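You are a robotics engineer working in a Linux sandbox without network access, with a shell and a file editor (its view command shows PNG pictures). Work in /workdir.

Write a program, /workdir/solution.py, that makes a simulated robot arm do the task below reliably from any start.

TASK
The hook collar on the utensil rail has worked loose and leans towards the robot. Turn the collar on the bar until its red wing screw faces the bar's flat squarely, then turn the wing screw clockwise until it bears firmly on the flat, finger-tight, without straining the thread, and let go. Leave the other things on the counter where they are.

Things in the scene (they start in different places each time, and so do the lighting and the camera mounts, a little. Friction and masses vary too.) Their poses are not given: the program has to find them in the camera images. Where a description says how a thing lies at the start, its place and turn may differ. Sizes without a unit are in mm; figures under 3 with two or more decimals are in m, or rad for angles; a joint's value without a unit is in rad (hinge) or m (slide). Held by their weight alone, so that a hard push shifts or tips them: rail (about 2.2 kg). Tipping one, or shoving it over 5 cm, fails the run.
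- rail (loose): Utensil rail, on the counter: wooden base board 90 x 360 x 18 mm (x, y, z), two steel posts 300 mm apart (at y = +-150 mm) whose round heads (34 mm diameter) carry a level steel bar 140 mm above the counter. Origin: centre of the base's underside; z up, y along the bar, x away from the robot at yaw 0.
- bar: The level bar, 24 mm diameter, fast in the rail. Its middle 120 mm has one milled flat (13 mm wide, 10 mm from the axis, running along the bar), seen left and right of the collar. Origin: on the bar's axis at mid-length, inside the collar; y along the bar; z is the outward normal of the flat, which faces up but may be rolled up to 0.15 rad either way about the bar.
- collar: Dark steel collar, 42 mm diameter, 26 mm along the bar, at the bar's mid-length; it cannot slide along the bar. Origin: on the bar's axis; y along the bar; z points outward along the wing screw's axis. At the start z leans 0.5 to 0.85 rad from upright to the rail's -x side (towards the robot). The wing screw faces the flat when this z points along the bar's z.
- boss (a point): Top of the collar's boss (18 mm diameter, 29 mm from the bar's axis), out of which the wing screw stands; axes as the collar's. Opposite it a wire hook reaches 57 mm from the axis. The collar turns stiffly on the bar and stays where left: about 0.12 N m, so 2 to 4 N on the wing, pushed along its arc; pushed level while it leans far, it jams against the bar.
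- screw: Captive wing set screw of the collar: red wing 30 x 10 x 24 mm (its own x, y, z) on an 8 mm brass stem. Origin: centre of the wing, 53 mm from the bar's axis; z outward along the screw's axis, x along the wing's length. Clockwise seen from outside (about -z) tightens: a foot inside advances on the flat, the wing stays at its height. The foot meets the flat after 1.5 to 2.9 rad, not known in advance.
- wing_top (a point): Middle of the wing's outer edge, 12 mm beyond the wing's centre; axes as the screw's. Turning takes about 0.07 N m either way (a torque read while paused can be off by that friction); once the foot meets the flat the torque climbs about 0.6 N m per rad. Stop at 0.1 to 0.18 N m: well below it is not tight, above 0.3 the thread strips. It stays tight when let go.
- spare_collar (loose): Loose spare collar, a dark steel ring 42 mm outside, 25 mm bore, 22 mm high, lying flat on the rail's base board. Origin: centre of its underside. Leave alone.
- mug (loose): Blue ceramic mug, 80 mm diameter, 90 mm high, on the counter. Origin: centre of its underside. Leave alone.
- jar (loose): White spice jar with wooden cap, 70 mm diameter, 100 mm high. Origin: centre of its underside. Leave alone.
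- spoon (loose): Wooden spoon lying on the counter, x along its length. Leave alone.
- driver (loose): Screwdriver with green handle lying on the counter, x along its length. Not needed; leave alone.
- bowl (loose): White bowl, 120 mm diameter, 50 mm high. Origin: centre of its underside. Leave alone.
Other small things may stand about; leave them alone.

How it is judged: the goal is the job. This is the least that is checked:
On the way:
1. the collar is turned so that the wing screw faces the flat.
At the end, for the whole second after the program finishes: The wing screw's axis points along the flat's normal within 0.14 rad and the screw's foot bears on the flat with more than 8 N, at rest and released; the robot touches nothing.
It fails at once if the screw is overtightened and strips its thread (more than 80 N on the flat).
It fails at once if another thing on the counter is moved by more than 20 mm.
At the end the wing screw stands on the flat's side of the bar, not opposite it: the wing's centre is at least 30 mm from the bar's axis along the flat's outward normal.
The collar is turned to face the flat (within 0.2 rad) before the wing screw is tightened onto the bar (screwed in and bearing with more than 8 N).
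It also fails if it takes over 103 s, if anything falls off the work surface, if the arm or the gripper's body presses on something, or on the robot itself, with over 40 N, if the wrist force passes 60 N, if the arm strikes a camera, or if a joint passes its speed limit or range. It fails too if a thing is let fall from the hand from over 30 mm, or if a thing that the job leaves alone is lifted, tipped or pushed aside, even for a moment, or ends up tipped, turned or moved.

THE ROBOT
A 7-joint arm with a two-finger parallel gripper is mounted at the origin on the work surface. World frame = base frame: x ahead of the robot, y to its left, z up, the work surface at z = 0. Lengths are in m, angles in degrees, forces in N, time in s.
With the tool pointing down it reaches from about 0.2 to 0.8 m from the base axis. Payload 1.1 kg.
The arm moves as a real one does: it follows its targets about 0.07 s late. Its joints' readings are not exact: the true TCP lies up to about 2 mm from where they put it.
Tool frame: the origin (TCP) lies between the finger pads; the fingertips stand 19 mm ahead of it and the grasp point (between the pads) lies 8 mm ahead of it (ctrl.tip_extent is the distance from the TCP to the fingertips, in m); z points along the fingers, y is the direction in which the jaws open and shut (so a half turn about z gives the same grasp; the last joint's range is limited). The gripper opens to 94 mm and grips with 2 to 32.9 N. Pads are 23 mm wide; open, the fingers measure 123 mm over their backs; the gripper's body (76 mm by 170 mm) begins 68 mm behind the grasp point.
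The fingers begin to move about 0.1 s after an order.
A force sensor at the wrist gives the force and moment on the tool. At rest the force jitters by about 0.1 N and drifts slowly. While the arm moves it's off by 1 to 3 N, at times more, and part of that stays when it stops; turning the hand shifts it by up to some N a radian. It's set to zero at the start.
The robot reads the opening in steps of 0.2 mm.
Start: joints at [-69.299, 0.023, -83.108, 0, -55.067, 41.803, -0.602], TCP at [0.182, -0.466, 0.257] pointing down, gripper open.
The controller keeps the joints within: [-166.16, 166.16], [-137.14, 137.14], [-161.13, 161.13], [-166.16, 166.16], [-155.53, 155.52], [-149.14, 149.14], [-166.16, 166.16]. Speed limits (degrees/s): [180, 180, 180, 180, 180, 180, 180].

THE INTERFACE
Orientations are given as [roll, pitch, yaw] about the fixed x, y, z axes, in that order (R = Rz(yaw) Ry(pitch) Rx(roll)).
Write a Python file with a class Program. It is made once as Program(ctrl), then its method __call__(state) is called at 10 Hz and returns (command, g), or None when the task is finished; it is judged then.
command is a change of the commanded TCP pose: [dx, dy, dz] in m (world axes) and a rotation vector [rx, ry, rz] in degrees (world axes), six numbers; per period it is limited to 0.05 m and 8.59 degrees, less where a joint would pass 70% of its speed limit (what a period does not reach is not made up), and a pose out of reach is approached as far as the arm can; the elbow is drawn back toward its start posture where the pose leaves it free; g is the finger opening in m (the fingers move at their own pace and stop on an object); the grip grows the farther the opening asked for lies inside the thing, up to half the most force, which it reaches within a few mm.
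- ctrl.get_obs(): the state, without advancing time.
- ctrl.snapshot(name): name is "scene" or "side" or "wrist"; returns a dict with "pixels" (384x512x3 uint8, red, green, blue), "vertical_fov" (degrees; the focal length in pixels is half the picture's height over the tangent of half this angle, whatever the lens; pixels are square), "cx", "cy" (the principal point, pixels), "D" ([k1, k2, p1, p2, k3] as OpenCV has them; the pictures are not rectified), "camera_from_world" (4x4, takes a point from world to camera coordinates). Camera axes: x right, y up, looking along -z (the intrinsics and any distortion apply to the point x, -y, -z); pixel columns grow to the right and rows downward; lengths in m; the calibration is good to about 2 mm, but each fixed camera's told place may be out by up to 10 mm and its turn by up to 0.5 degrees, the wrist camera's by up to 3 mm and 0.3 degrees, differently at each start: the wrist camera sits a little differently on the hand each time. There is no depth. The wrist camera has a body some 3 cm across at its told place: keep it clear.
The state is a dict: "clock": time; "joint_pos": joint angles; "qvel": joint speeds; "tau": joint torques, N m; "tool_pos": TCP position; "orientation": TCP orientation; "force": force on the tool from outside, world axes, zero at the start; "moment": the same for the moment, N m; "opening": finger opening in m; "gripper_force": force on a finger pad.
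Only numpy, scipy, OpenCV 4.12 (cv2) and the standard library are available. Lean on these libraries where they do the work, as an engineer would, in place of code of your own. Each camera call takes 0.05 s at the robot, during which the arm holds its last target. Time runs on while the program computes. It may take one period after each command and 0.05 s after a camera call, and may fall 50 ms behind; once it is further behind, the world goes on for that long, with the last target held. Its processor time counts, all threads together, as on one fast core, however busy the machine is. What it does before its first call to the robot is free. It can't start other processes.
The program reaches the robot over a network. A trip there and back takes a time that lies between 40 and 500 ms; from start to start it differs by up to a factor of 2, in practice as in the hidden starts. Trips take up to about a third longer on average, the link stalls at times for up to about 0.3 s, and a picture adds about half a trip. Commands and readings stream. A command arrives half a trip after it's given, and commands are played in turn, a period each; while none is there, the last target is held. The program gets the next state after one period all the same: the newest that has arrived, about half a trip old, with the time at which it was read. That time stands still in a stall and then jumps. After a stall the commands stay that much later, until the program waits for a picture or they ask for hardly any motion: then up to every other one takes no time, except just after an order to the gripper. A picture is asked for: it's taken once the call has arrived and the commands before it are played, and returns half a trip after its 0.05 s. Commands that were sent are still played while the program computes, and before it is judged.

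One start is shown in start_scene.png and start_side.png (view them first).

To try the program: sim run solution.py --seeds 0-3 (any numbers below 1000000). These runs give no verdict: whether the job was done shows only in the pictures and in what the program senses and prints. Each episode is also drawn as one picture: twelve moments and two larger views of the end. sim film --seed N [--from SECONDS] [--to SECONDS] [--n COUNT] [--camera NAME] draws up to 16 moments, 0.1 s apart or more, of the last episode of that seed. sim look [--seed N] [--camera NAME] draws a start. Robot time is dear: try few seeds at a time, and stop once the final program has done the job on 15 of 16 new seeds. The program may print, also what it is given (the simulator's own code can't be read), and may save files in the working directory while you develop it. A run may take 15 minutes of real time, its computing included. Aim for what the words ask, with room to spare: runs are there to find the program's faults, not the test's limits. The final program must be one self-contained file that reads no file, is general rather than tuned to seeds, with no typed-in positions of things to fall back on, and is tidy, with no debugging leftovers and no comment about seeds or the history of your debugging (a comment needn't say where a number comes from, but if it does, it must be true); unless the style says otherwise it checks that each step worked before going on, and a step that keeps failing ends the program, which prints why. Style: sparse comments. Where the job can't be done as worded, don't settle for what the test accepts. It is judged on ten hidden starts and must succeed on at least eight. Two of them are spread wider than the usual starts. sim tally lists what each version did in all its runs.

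View /workdir/start_scene.png

View /workdir/start_side.png

```bash
cd /workdir; ls -la; sim --help; sim run --help; sim look --help; sim film --help; nproc; python3 -c "import cv2,scipy,numpy;print(cv2.__version__,scipy.__version__,numpy.__version__)"
```

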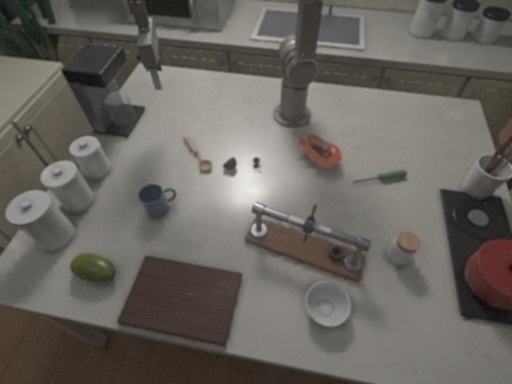

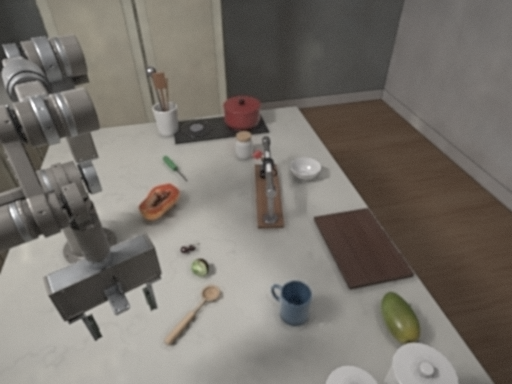

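```text
total 492
drwxr-xr-x  3 agent agent   4096 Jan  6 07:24 .
drwxr-xr-x 23 root  root    4096 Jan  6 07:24 ..
drwxr-xr-x  2 agent agent   4096 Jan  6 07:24 pics
-rw-r--r--  1 agent agent 242296 Jan  1  1970 start_scene.png
-rw-r--r--  1 agent agent 244049 Jan  1  1970 start_side.png
usage: sim [-h] {run,look,film,tally} ...

positional arguments:
  {run,look,film,tally}

options:
  -h, --help            show this help message and exit
usage: sim run [-h] [--seeds SEEDS] [--film] program

positional arguments:
  program

options:
  -h, --help     show this help message and exit
  --seeds SEEDS
  --film
usage: sim look [-h] [--seed SEED] [--camera CAMERA]

options:
  -h, --help       show this help message and exit
  --seed SEED
  --camera CAMERA
usage: sim film [-h] [--seed SEED] [--from START] [--to STOP] [--n N]
                [--camera CAMERA]

options:
  -h, --help       show this help message and exit
  --seed SEED
  --from START
  --to STOP
  --n N
  --camera CAMERA
4
4.12.0 1.16.1 2.3.5
```

```bash
cd /workdir; for s in 0 1 2 3; do sim look --seed $s; done; sim look --seed 0 --camera wrist; ls pics; python3 -c "import matplotlib; print(matplotlib.__version__)"; sim tally
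```

```text
picture: /workdir/pics/look_1.png
picture: /workdir/pics/look_2.png
picture: /workdir/pics/look_3.png
picture: /workdir/pics/look_4.png
picture: /workdir/pics/look_5.png
look_1.png
look_2.png
look_3.png
look_4.png
look_5.png
no runs yet
Traceback (most recent call last):
  File "<string>", line 1, in <module>
    import matplotlib; print(matplotlib.__version__)
    ^^^^^^^^^^^^^^^^^
ModuleNotFoundError: No module named 'matplotlib'
```

```bash
cd /workdir; python3 -c "
import cv2,numpy as np
ims=[cv2.imread(f'pics/look_{i}.png') for i in range(1,6)]
print([i.shape for i in ims])
cv2.imwrite('m.png',np.vstack([np.hstack(ims[:2]),np.hstack(ims[2:4])]))
"
```

View /workdir/m.png

View /workdir/pics/look_5.png

```text
[(384, 512, 3), (384, 512, 3), (384, 512, 3), (384, 512, 3), (384, 512, 3)]
```

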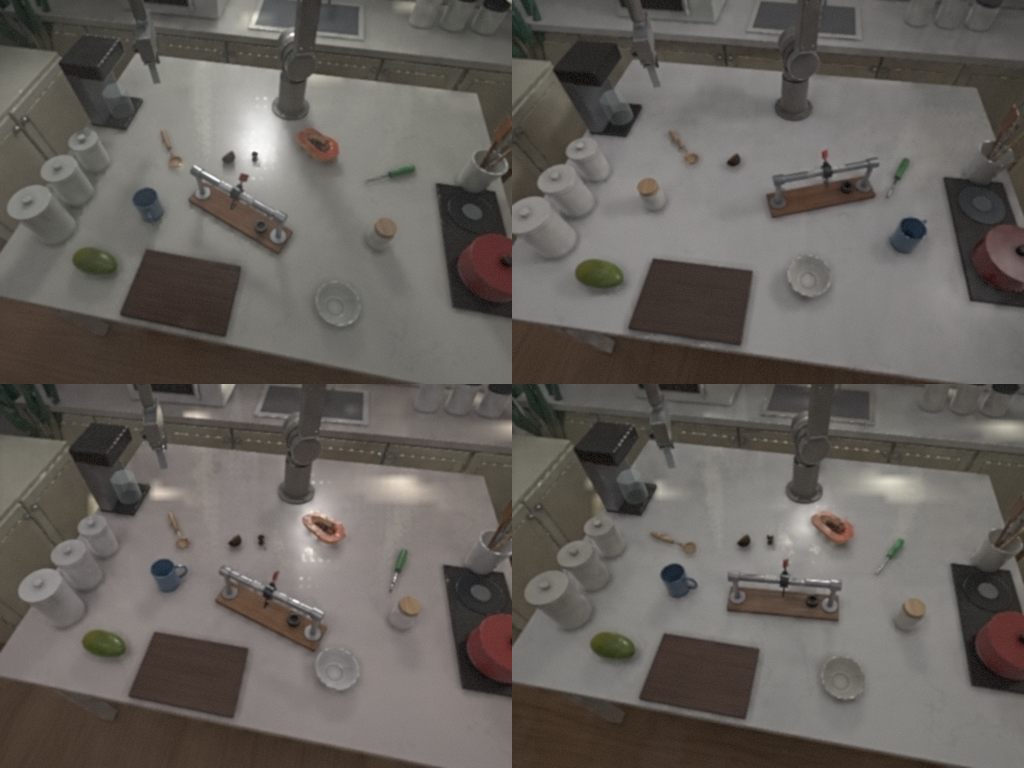

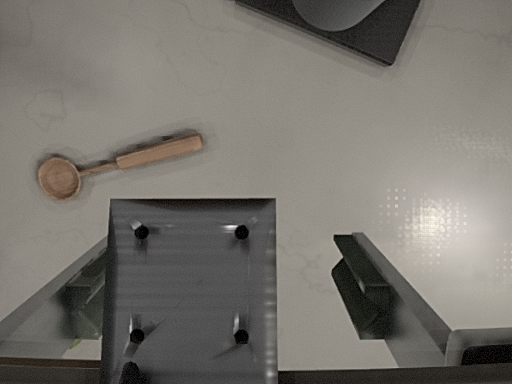

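```bash
cd /workdir; mkdir -p d; cat > p0.py <<'E'
import numpy as np, pickle, time, os
class Program:
    def __init__(s,ctrl):
        s.c=ctrl
        print(ctrl.get_obs(), ctrl.tip_extent, [a for a in dir(ctrl) if not a.startswith('_')])
        d={}
        for n in ('scene','side','wrist'):
            p=ctrl.snapshot(n); d[n]=p
            print(n,{k:v for k,v in p.items() if k!='pixels'}, ctrl.get_obs()['clock'])
        d['obs']=ctrl.get_obs()
        i=len([f for f in os.listdir('/workdir/d') if f.startswith('s0')])
        pickle.dump(d,open(f'/workdir/d/s0_{i}.pkl','wb'))
    def __call__(s,st):
        return None
E
sim run p0.py --seeds 0-1; ls d
```

```text
seed 0: ran (1.93 s)
  peaks (forces smoothed over 0.04 s; joint_speed as a share of its limit): {'wrist_N': 0.02, 'joint_speed': 0.0}
  printed:
    {'clock': 0.0, 'joint_pos': array([-6.92999471e+01,  5.57245884e-02, -8.31647021e+01,  5.38283938e-03,
           -5.50796999e+01,  4.18013411e+01, -6.00288053e-01]), 'qvel': array([-0.12361351, -0.04497225, -0.07478481, -0.02105691,  0.07106838,
            0.21691717,  0.03458563]), 'tau': array([-8.11276992e-03, -1.56681546e+01,  2.05642414e+01, -4.31763800e-01,
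            1.35185700e+00, -2.91100389e-03,  7.95504149e-03]), 'tool_pos': array([ 0.18154001, -0.46544914,  0.25669009]), 'orientation': array([ 1.79993592e+02, -1.01406083e-01,  1.11300987e+02]), 'force': array([0., 0., 0.]), 'moment': array([-0.00253442, -0.00163936, -0.00381217]), 'gripper_force': 0.0, 'opening': 0.09405} 0.019 ['PlanningError', 'get_obs', 'snapshot', 'tip_extent']
    scene {'vertical_fov': 60.4298064148089, 'cx': 258.3253686461625, 'cy': 192.4468753943503, 'D': array([-0.00499558,  0.        ,  0.        ,  0.        ,  0.        ]), 'camera_from_world': array([[-0.1821407 ,  0.9832306 ,  0.00907487,  0.12897438],
           [-0.80897807, -0.15509421,  0.56700993,  0.34993547],
           [ 0.55890897,  0.09593421,  0.82366097, -1.40469347],
           [ 0.        ,  0.        ,  0.        ,  1.        ]])} 0.1583
    side {'vertical_fov': 55.232501439742, 'cx': 254.24700099566692, 'cy': 195.77182759198078, 'D': array([0.01792538, 0.        , 0.        , 0.        , 0.        ]), 'camera_from_world': array([[ 0.97279891, -0.23162316,  0.00360382, -0.54334898],
           [ 0.14166165,  0.60713279,  0.78187067, -0.15139636],
           [-0.18328735, -0.76009242,  0.62343024, -1.15741747],
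           [ 0.        ,  0.        ,  0.        ,  1.        ]])} 0.375
    wrist {'vertical_fov': 59.50480111098719, 'cx': 258.84203712650157, 'cy': 195.14197808225197, 'D': array([-0.05706413,  0.        ,  0.        ,  0.        ,  0.        ]), 'camera_from_world': array([[-9.31862947e-01, -3.62810480e-01, -5.15904925e-05,
            -1.20776767e-02],
           [ 3.51317602e-01, -9.02308463e-01, -2.49830701e-01,
            -4.51807072e-01],
           [ 9.05946462e-02, -2.32826098e-01,  9.68289532e-01,
            -5.18354537e-01],
           [ 0.00000000e+00,  0.00000000e+00,  0.00000000e+00,
             1.00000000e+00]])} 0.5833
seed 1: ran (1.88 s)
  peaks (forces smoothed over 0.04 s; joint_speed as a share of its limit): {'wrist_N': 0.02, 'joint_speed': 0.0}
  printed:
    {'clock': 0.0, 'joint_pos': array([-6.92991043e+01,  5.64969475e-02, -8.31658774e+01,  4.54395261e-03,
           -5.50794618e+01,  4.18035703e+01, -6.01953851e-01]), 'qvel': array([-0.10463043,  0.00323797,  0.17288629,  0.09124604,  0.08736358,
            0.11838018,  0.07177694]), 'tau': array([-6.94754475e-03, -1.56594843e+01,  2.05684095e+01, -4.21442680e-01,
            1.35958047e+00,  4.19030196e-04,  7.81928662e-03]), 'tool_pos': array([ 0.18153607, -0.46543358,  0.25667355]), 'orientation': array([ 1.79994381e+02, -1.05353221e-01,  1.11303395e+02]), 'force': array([0., 0., 0.]), 'moment': array([ 0.00376188, -0.00860702,  0.00254647]), 'gripper_force': 0.0, 'opening': 0.09405} 0.019 ['PlanningError', 'get_obs', 'snapshot', 'tip_extent']
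    scene {'vertical_fov': 60.4298064148089, 'cx': 258.3253686461625, 'cy': 192.4468753943503, 'D': array([-0.00499558,  0.        ,  0.        ,  0.        ,  0.        ]), 'camera_from_world': array([[-0.13079804,  0.99137608,  0.00808336,  0.09437089],
           [-0.80846893, -0.11137807,  0.5779039 ,  0.36202292],
           [ 0.57382041,  0.06905356,  0.81606479, -1.37878237],
           [ 0.        ,  0.        ,  0.        ,  1.        ]])} 0.15
    side {'vertical_fov': 55.232501439742, 'cx': 254.24700099566692, 'cy': 195.77182759198078, 'D': array([0.01792538, 0.        , 0.        , 0.        , 0.        ]), 'camera_from_world': array([[ 0.96680302, -0.25449015, -0.02294969, -0.53566711],
           [ 0.17874317,  0.60938137,  0.77246697, -0.17388378],
           [-0.18260013, -0.7509255 ,  0.63464013, -1.15777822],
           [ 0.        ,  0.        ,  0.        ,  1.        ]])} 0.3417
    wrist {'vertical_fov': 59.50480111098719, 'cx': 258.84203712650157, 'cy': 195.14197808225197, 'D': array([-0.05706413,  0.        ,  0.        ,  0.        ,  0.        ]), 'camera_from_world': array([[-9.31862969e-01, -3.62810425e-01, -5.14620552e-05,
            -1.20742133e-02],
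           [ 3.51317539e-01, -9.02308551e-01, -2.49830474e-01,
            -4.51807755e-01],
           [ 9.05946658e-02, -2.32825847e-01,  9.68289591e-01,
            -5.18353845e-01],
           [ 0.00000000e+00,  0.00000000e+00,  0.00000000e+00,
             1.00000000e+00]])} 0.5333
2 run
s0_0.pkl
s0_1.pkl
```

```bash
cd /workdir; cat > a.py <<'E'
import pickle,numpy as np,cv2
from scipy.spatial.transform import Rotation as Ro
np.set_printoptions(precision=4,suppress=True)
for i in (0,1):
    d=pickle.load(open(f'd/s0_{i}.pkl','rb'))
    o=d['obs'];T=np.eye(4);T[:3,:3]=Ro.from_euler('xyz',o['orientation'],degrees=True).as_matrix();T[:3,3]=o['tool_pos']
    print(np.linalg.inv(T)@np.linalg.inv(d['wrist']['camera_from_world']))
    for n in('scene','side'):print(np.linalg.inv(d[n]['camera_from_world'])[:3,3])
    print(T)
ims=[cv2.resize(d[n]['pixels'][...,::-1],None,fx=2,fy=2,interpolation=cv2.INTER_CUBIC) for n in ('scene','side')]
cv2.imwrite('m.png',np.vstack(ims))
E
python3 a.py
```

View /workdir/m.png

```text
[[ 0.0005 -0.9688 -0.248  -0.0672]
 [-1.     -0.0005 -0.0001 -0.0124]
 [-0.0001  0.248  -0.9688 -0.1325]
 [ 0.      0.      0.      1.    ]]
[1.0962 0.042  0.9152]
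[ 0.3376 -0.8998  0.8568]
[[-0.3633  0.9317 -0.0006  0.1815]
 [ 0.9317  0.3633  0.0018 -0.4654]
 [ 0.0019  0.0001 -1.      0.2567]
 [ 0.      0.      0.      1.    ]]
[[ 0.0006 -0.9687 -0.248  -0.0671]
 [-1.     -0.0005 -0.0001 -0.0124]
 [-0.0001  0.248  -0.9687 -0.1325]
 [ 0.      0.      0.      1.    ]]
[1.0917 0.0622 0.9574]
[ 0.3379 -0.9137  0.8419]
[[-0.3633  0.9317 -0.0006  0.1815]
 [ 0.9317  0.3633  0.0018 -0.4654]
 [ 0.0018  0.0001 -1.      0.2567]
 [ 0.      0.      0.      1.    ]]
```

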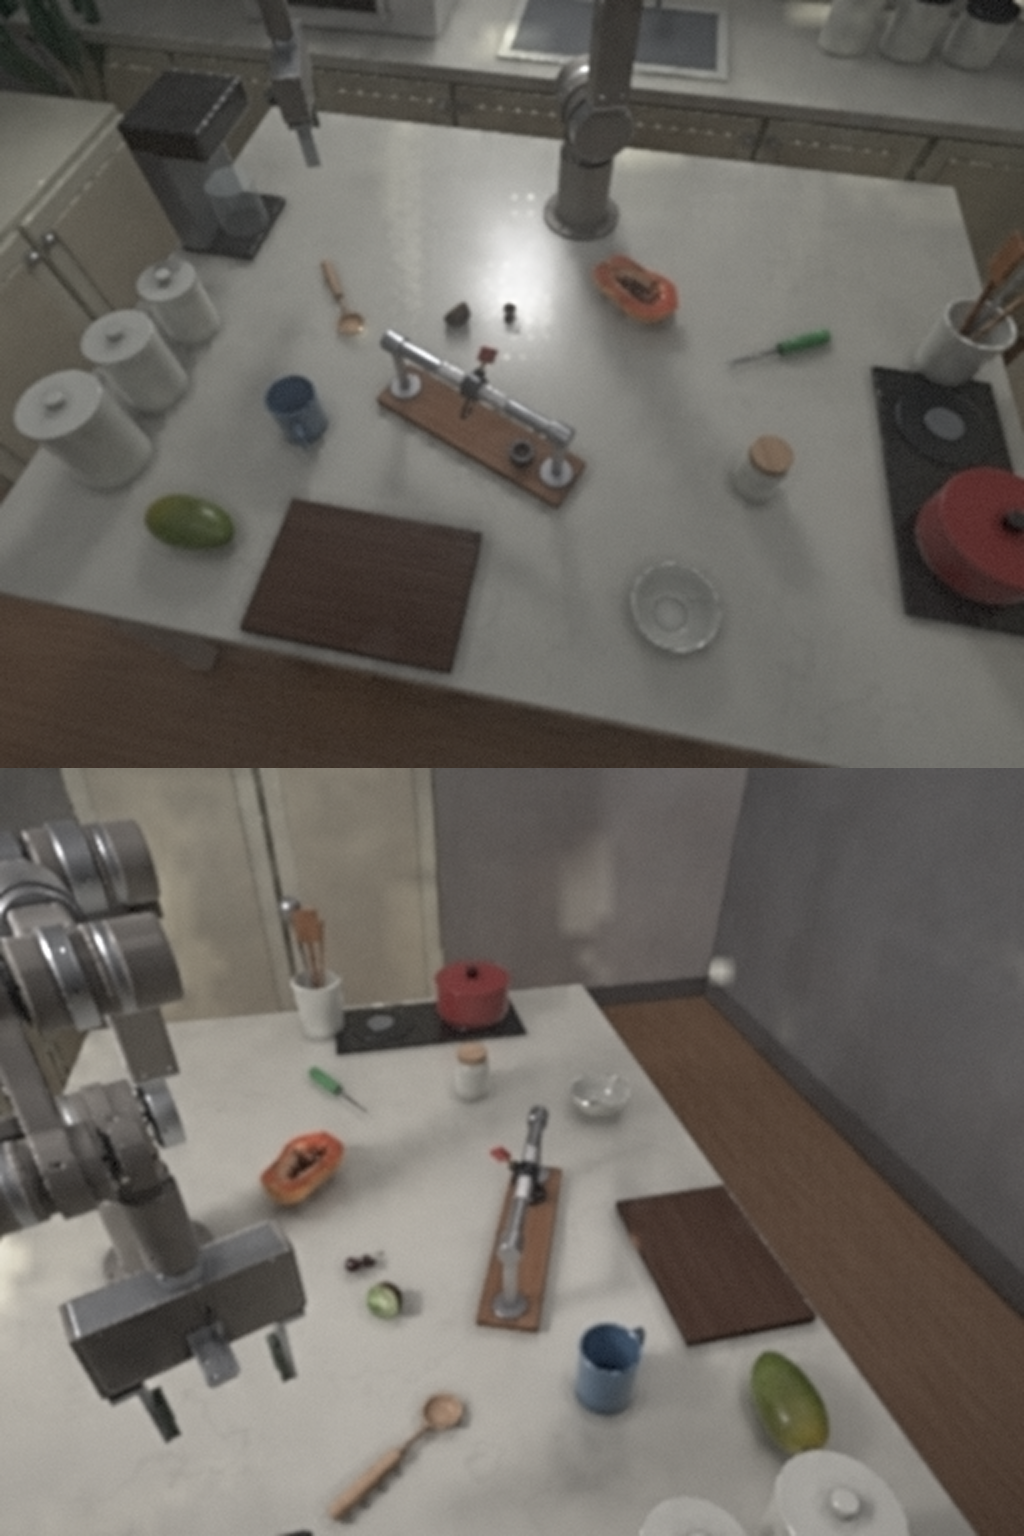

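```bash
cd /workdir; cat > base.py <<'E'
import cv2
import numpy as np
from scipy.spatial.transform import Rotation as Rot

cv2.setNumThreads(1)
BAR_Z=0.14
def rot(v): return Rot.from_rotvec(v).as_matrix()
X,Y,Z=np.eye(3)

class View:
    def __init__(self, shot):
        self.rgb = shot["pixels"].astype(np.float32)
        self.f = self.rgb.shape[0] / 2 / np.tan(np.radians(shot["vertical_fov"]) / 2)
        self.c = np.array([shot["cx"], shot["cy"]])
        self.D = np.asarray(shot["D"], float)
        T = np.diag([1., -1, -1, 1]) @ shot["camera_from_world"]
        self.R, self.t = T[:3, :3], T[:3, 3]
        self.eye = -self.R.T @ self.t
    def project(self, pts):
        p = pts @ self.R.T + self.t
        xy = p[..., :2] / p[..., 2:]
        r2 = (xy**2).sum(-1, keepdims=True)
        return xy*(1+self.D[0]*r2)*self.f+self.c

def sample(img, uv):
    uv=uv.astype(np.float32)
    return cv2.remap(img, uv[...,0], uv[...,1], cv2.INTER_LINEAR, borderMode=cv2.BORDER_CONSTANT)

def find_rail(views):
    step=0.005
    xs,ys=np.arange(0.05,0.95,step),np.arange(-0.6,0.6,step)
    grid=np.stack([*np.meshgrid(xs,ys,indexing='ij'),np.full((len(xs),len(ys)),0.018)],-1)
    wood=0
    for v in views:
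        rgb=cv2.GaussianBlur(v.rgb,(0,0),1)
        warm=(rgb[...,0]-rgb[...,2])/(rgb.sum(-1)+30)
        w=sample(warm,v.project(grid))
        wood=wood+np.clip((w-np.median(w)-0.03)/0.08,0,1)/len(views)
    k=np.arange(-44,45)*step
    kx,ky=np.meshgrid(k,k,indexing='ij')
    best=(-1,)
    for yaw in np.radians(np.arange(-60,61,3)):
        u,w=abs(kx*np.cos(yaw)+ky*np.sin(yaw)),abs(ky*np.cos(yaw)-kx*np.sin(yaw))
        inner=(u<0.045)&(w<0.18); ring=(u<0.075)&(w<0.205)&~inner
        s=cv2.filter2D(wood,-1,(inner/inner.sum()-ring/ring.sum()).astype(np.float32),borderType=cv2.BORDER_CONSTANT)
        s[np.hypot(grid[...,0],grid[...,1])>0.78]=-1
        i,j=np.unravel_index(s.argmax(),s.shape)
        if s[i,j]>best[0]: best=(s[i,j],xs[i],ys[j],yaw)
    return best,wood
E
cat > a.py <<'E'
from base import *
import pickle,time
o=[]
for i in (0,1):
    d=pickle.load(open(f'd/s0_{i}.pkl','rb'))
    t=time.time();b,w=find_rail([View(d['scene']),View(d['side'])]);print(b,time.time()-t);o.append(w)
cv2.imwrite('m.png',cv2.resize(np.hstack(o)*255,None,fx=2,fy=2))
E
python3 a.py
```

View /workdir/m.png

```text
(np.float32(0.5028301), np.float64(0.4499999999999998), np.float64(0.11500000000000066), np.float64(0.3141592653589793)) 0.24114465713500977
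(np.float32(0.43887), np.float64(0.5549999999999998), np.float64(-0.10999999999999954), np.float64(-0.3665191429188092)) 0.2590651512145996
[ WARN:0@0.972] global loadsave.cpp:1063 imwrite_ Unsupported depth image for selected encoder is fallbacked to CV_8U.
```

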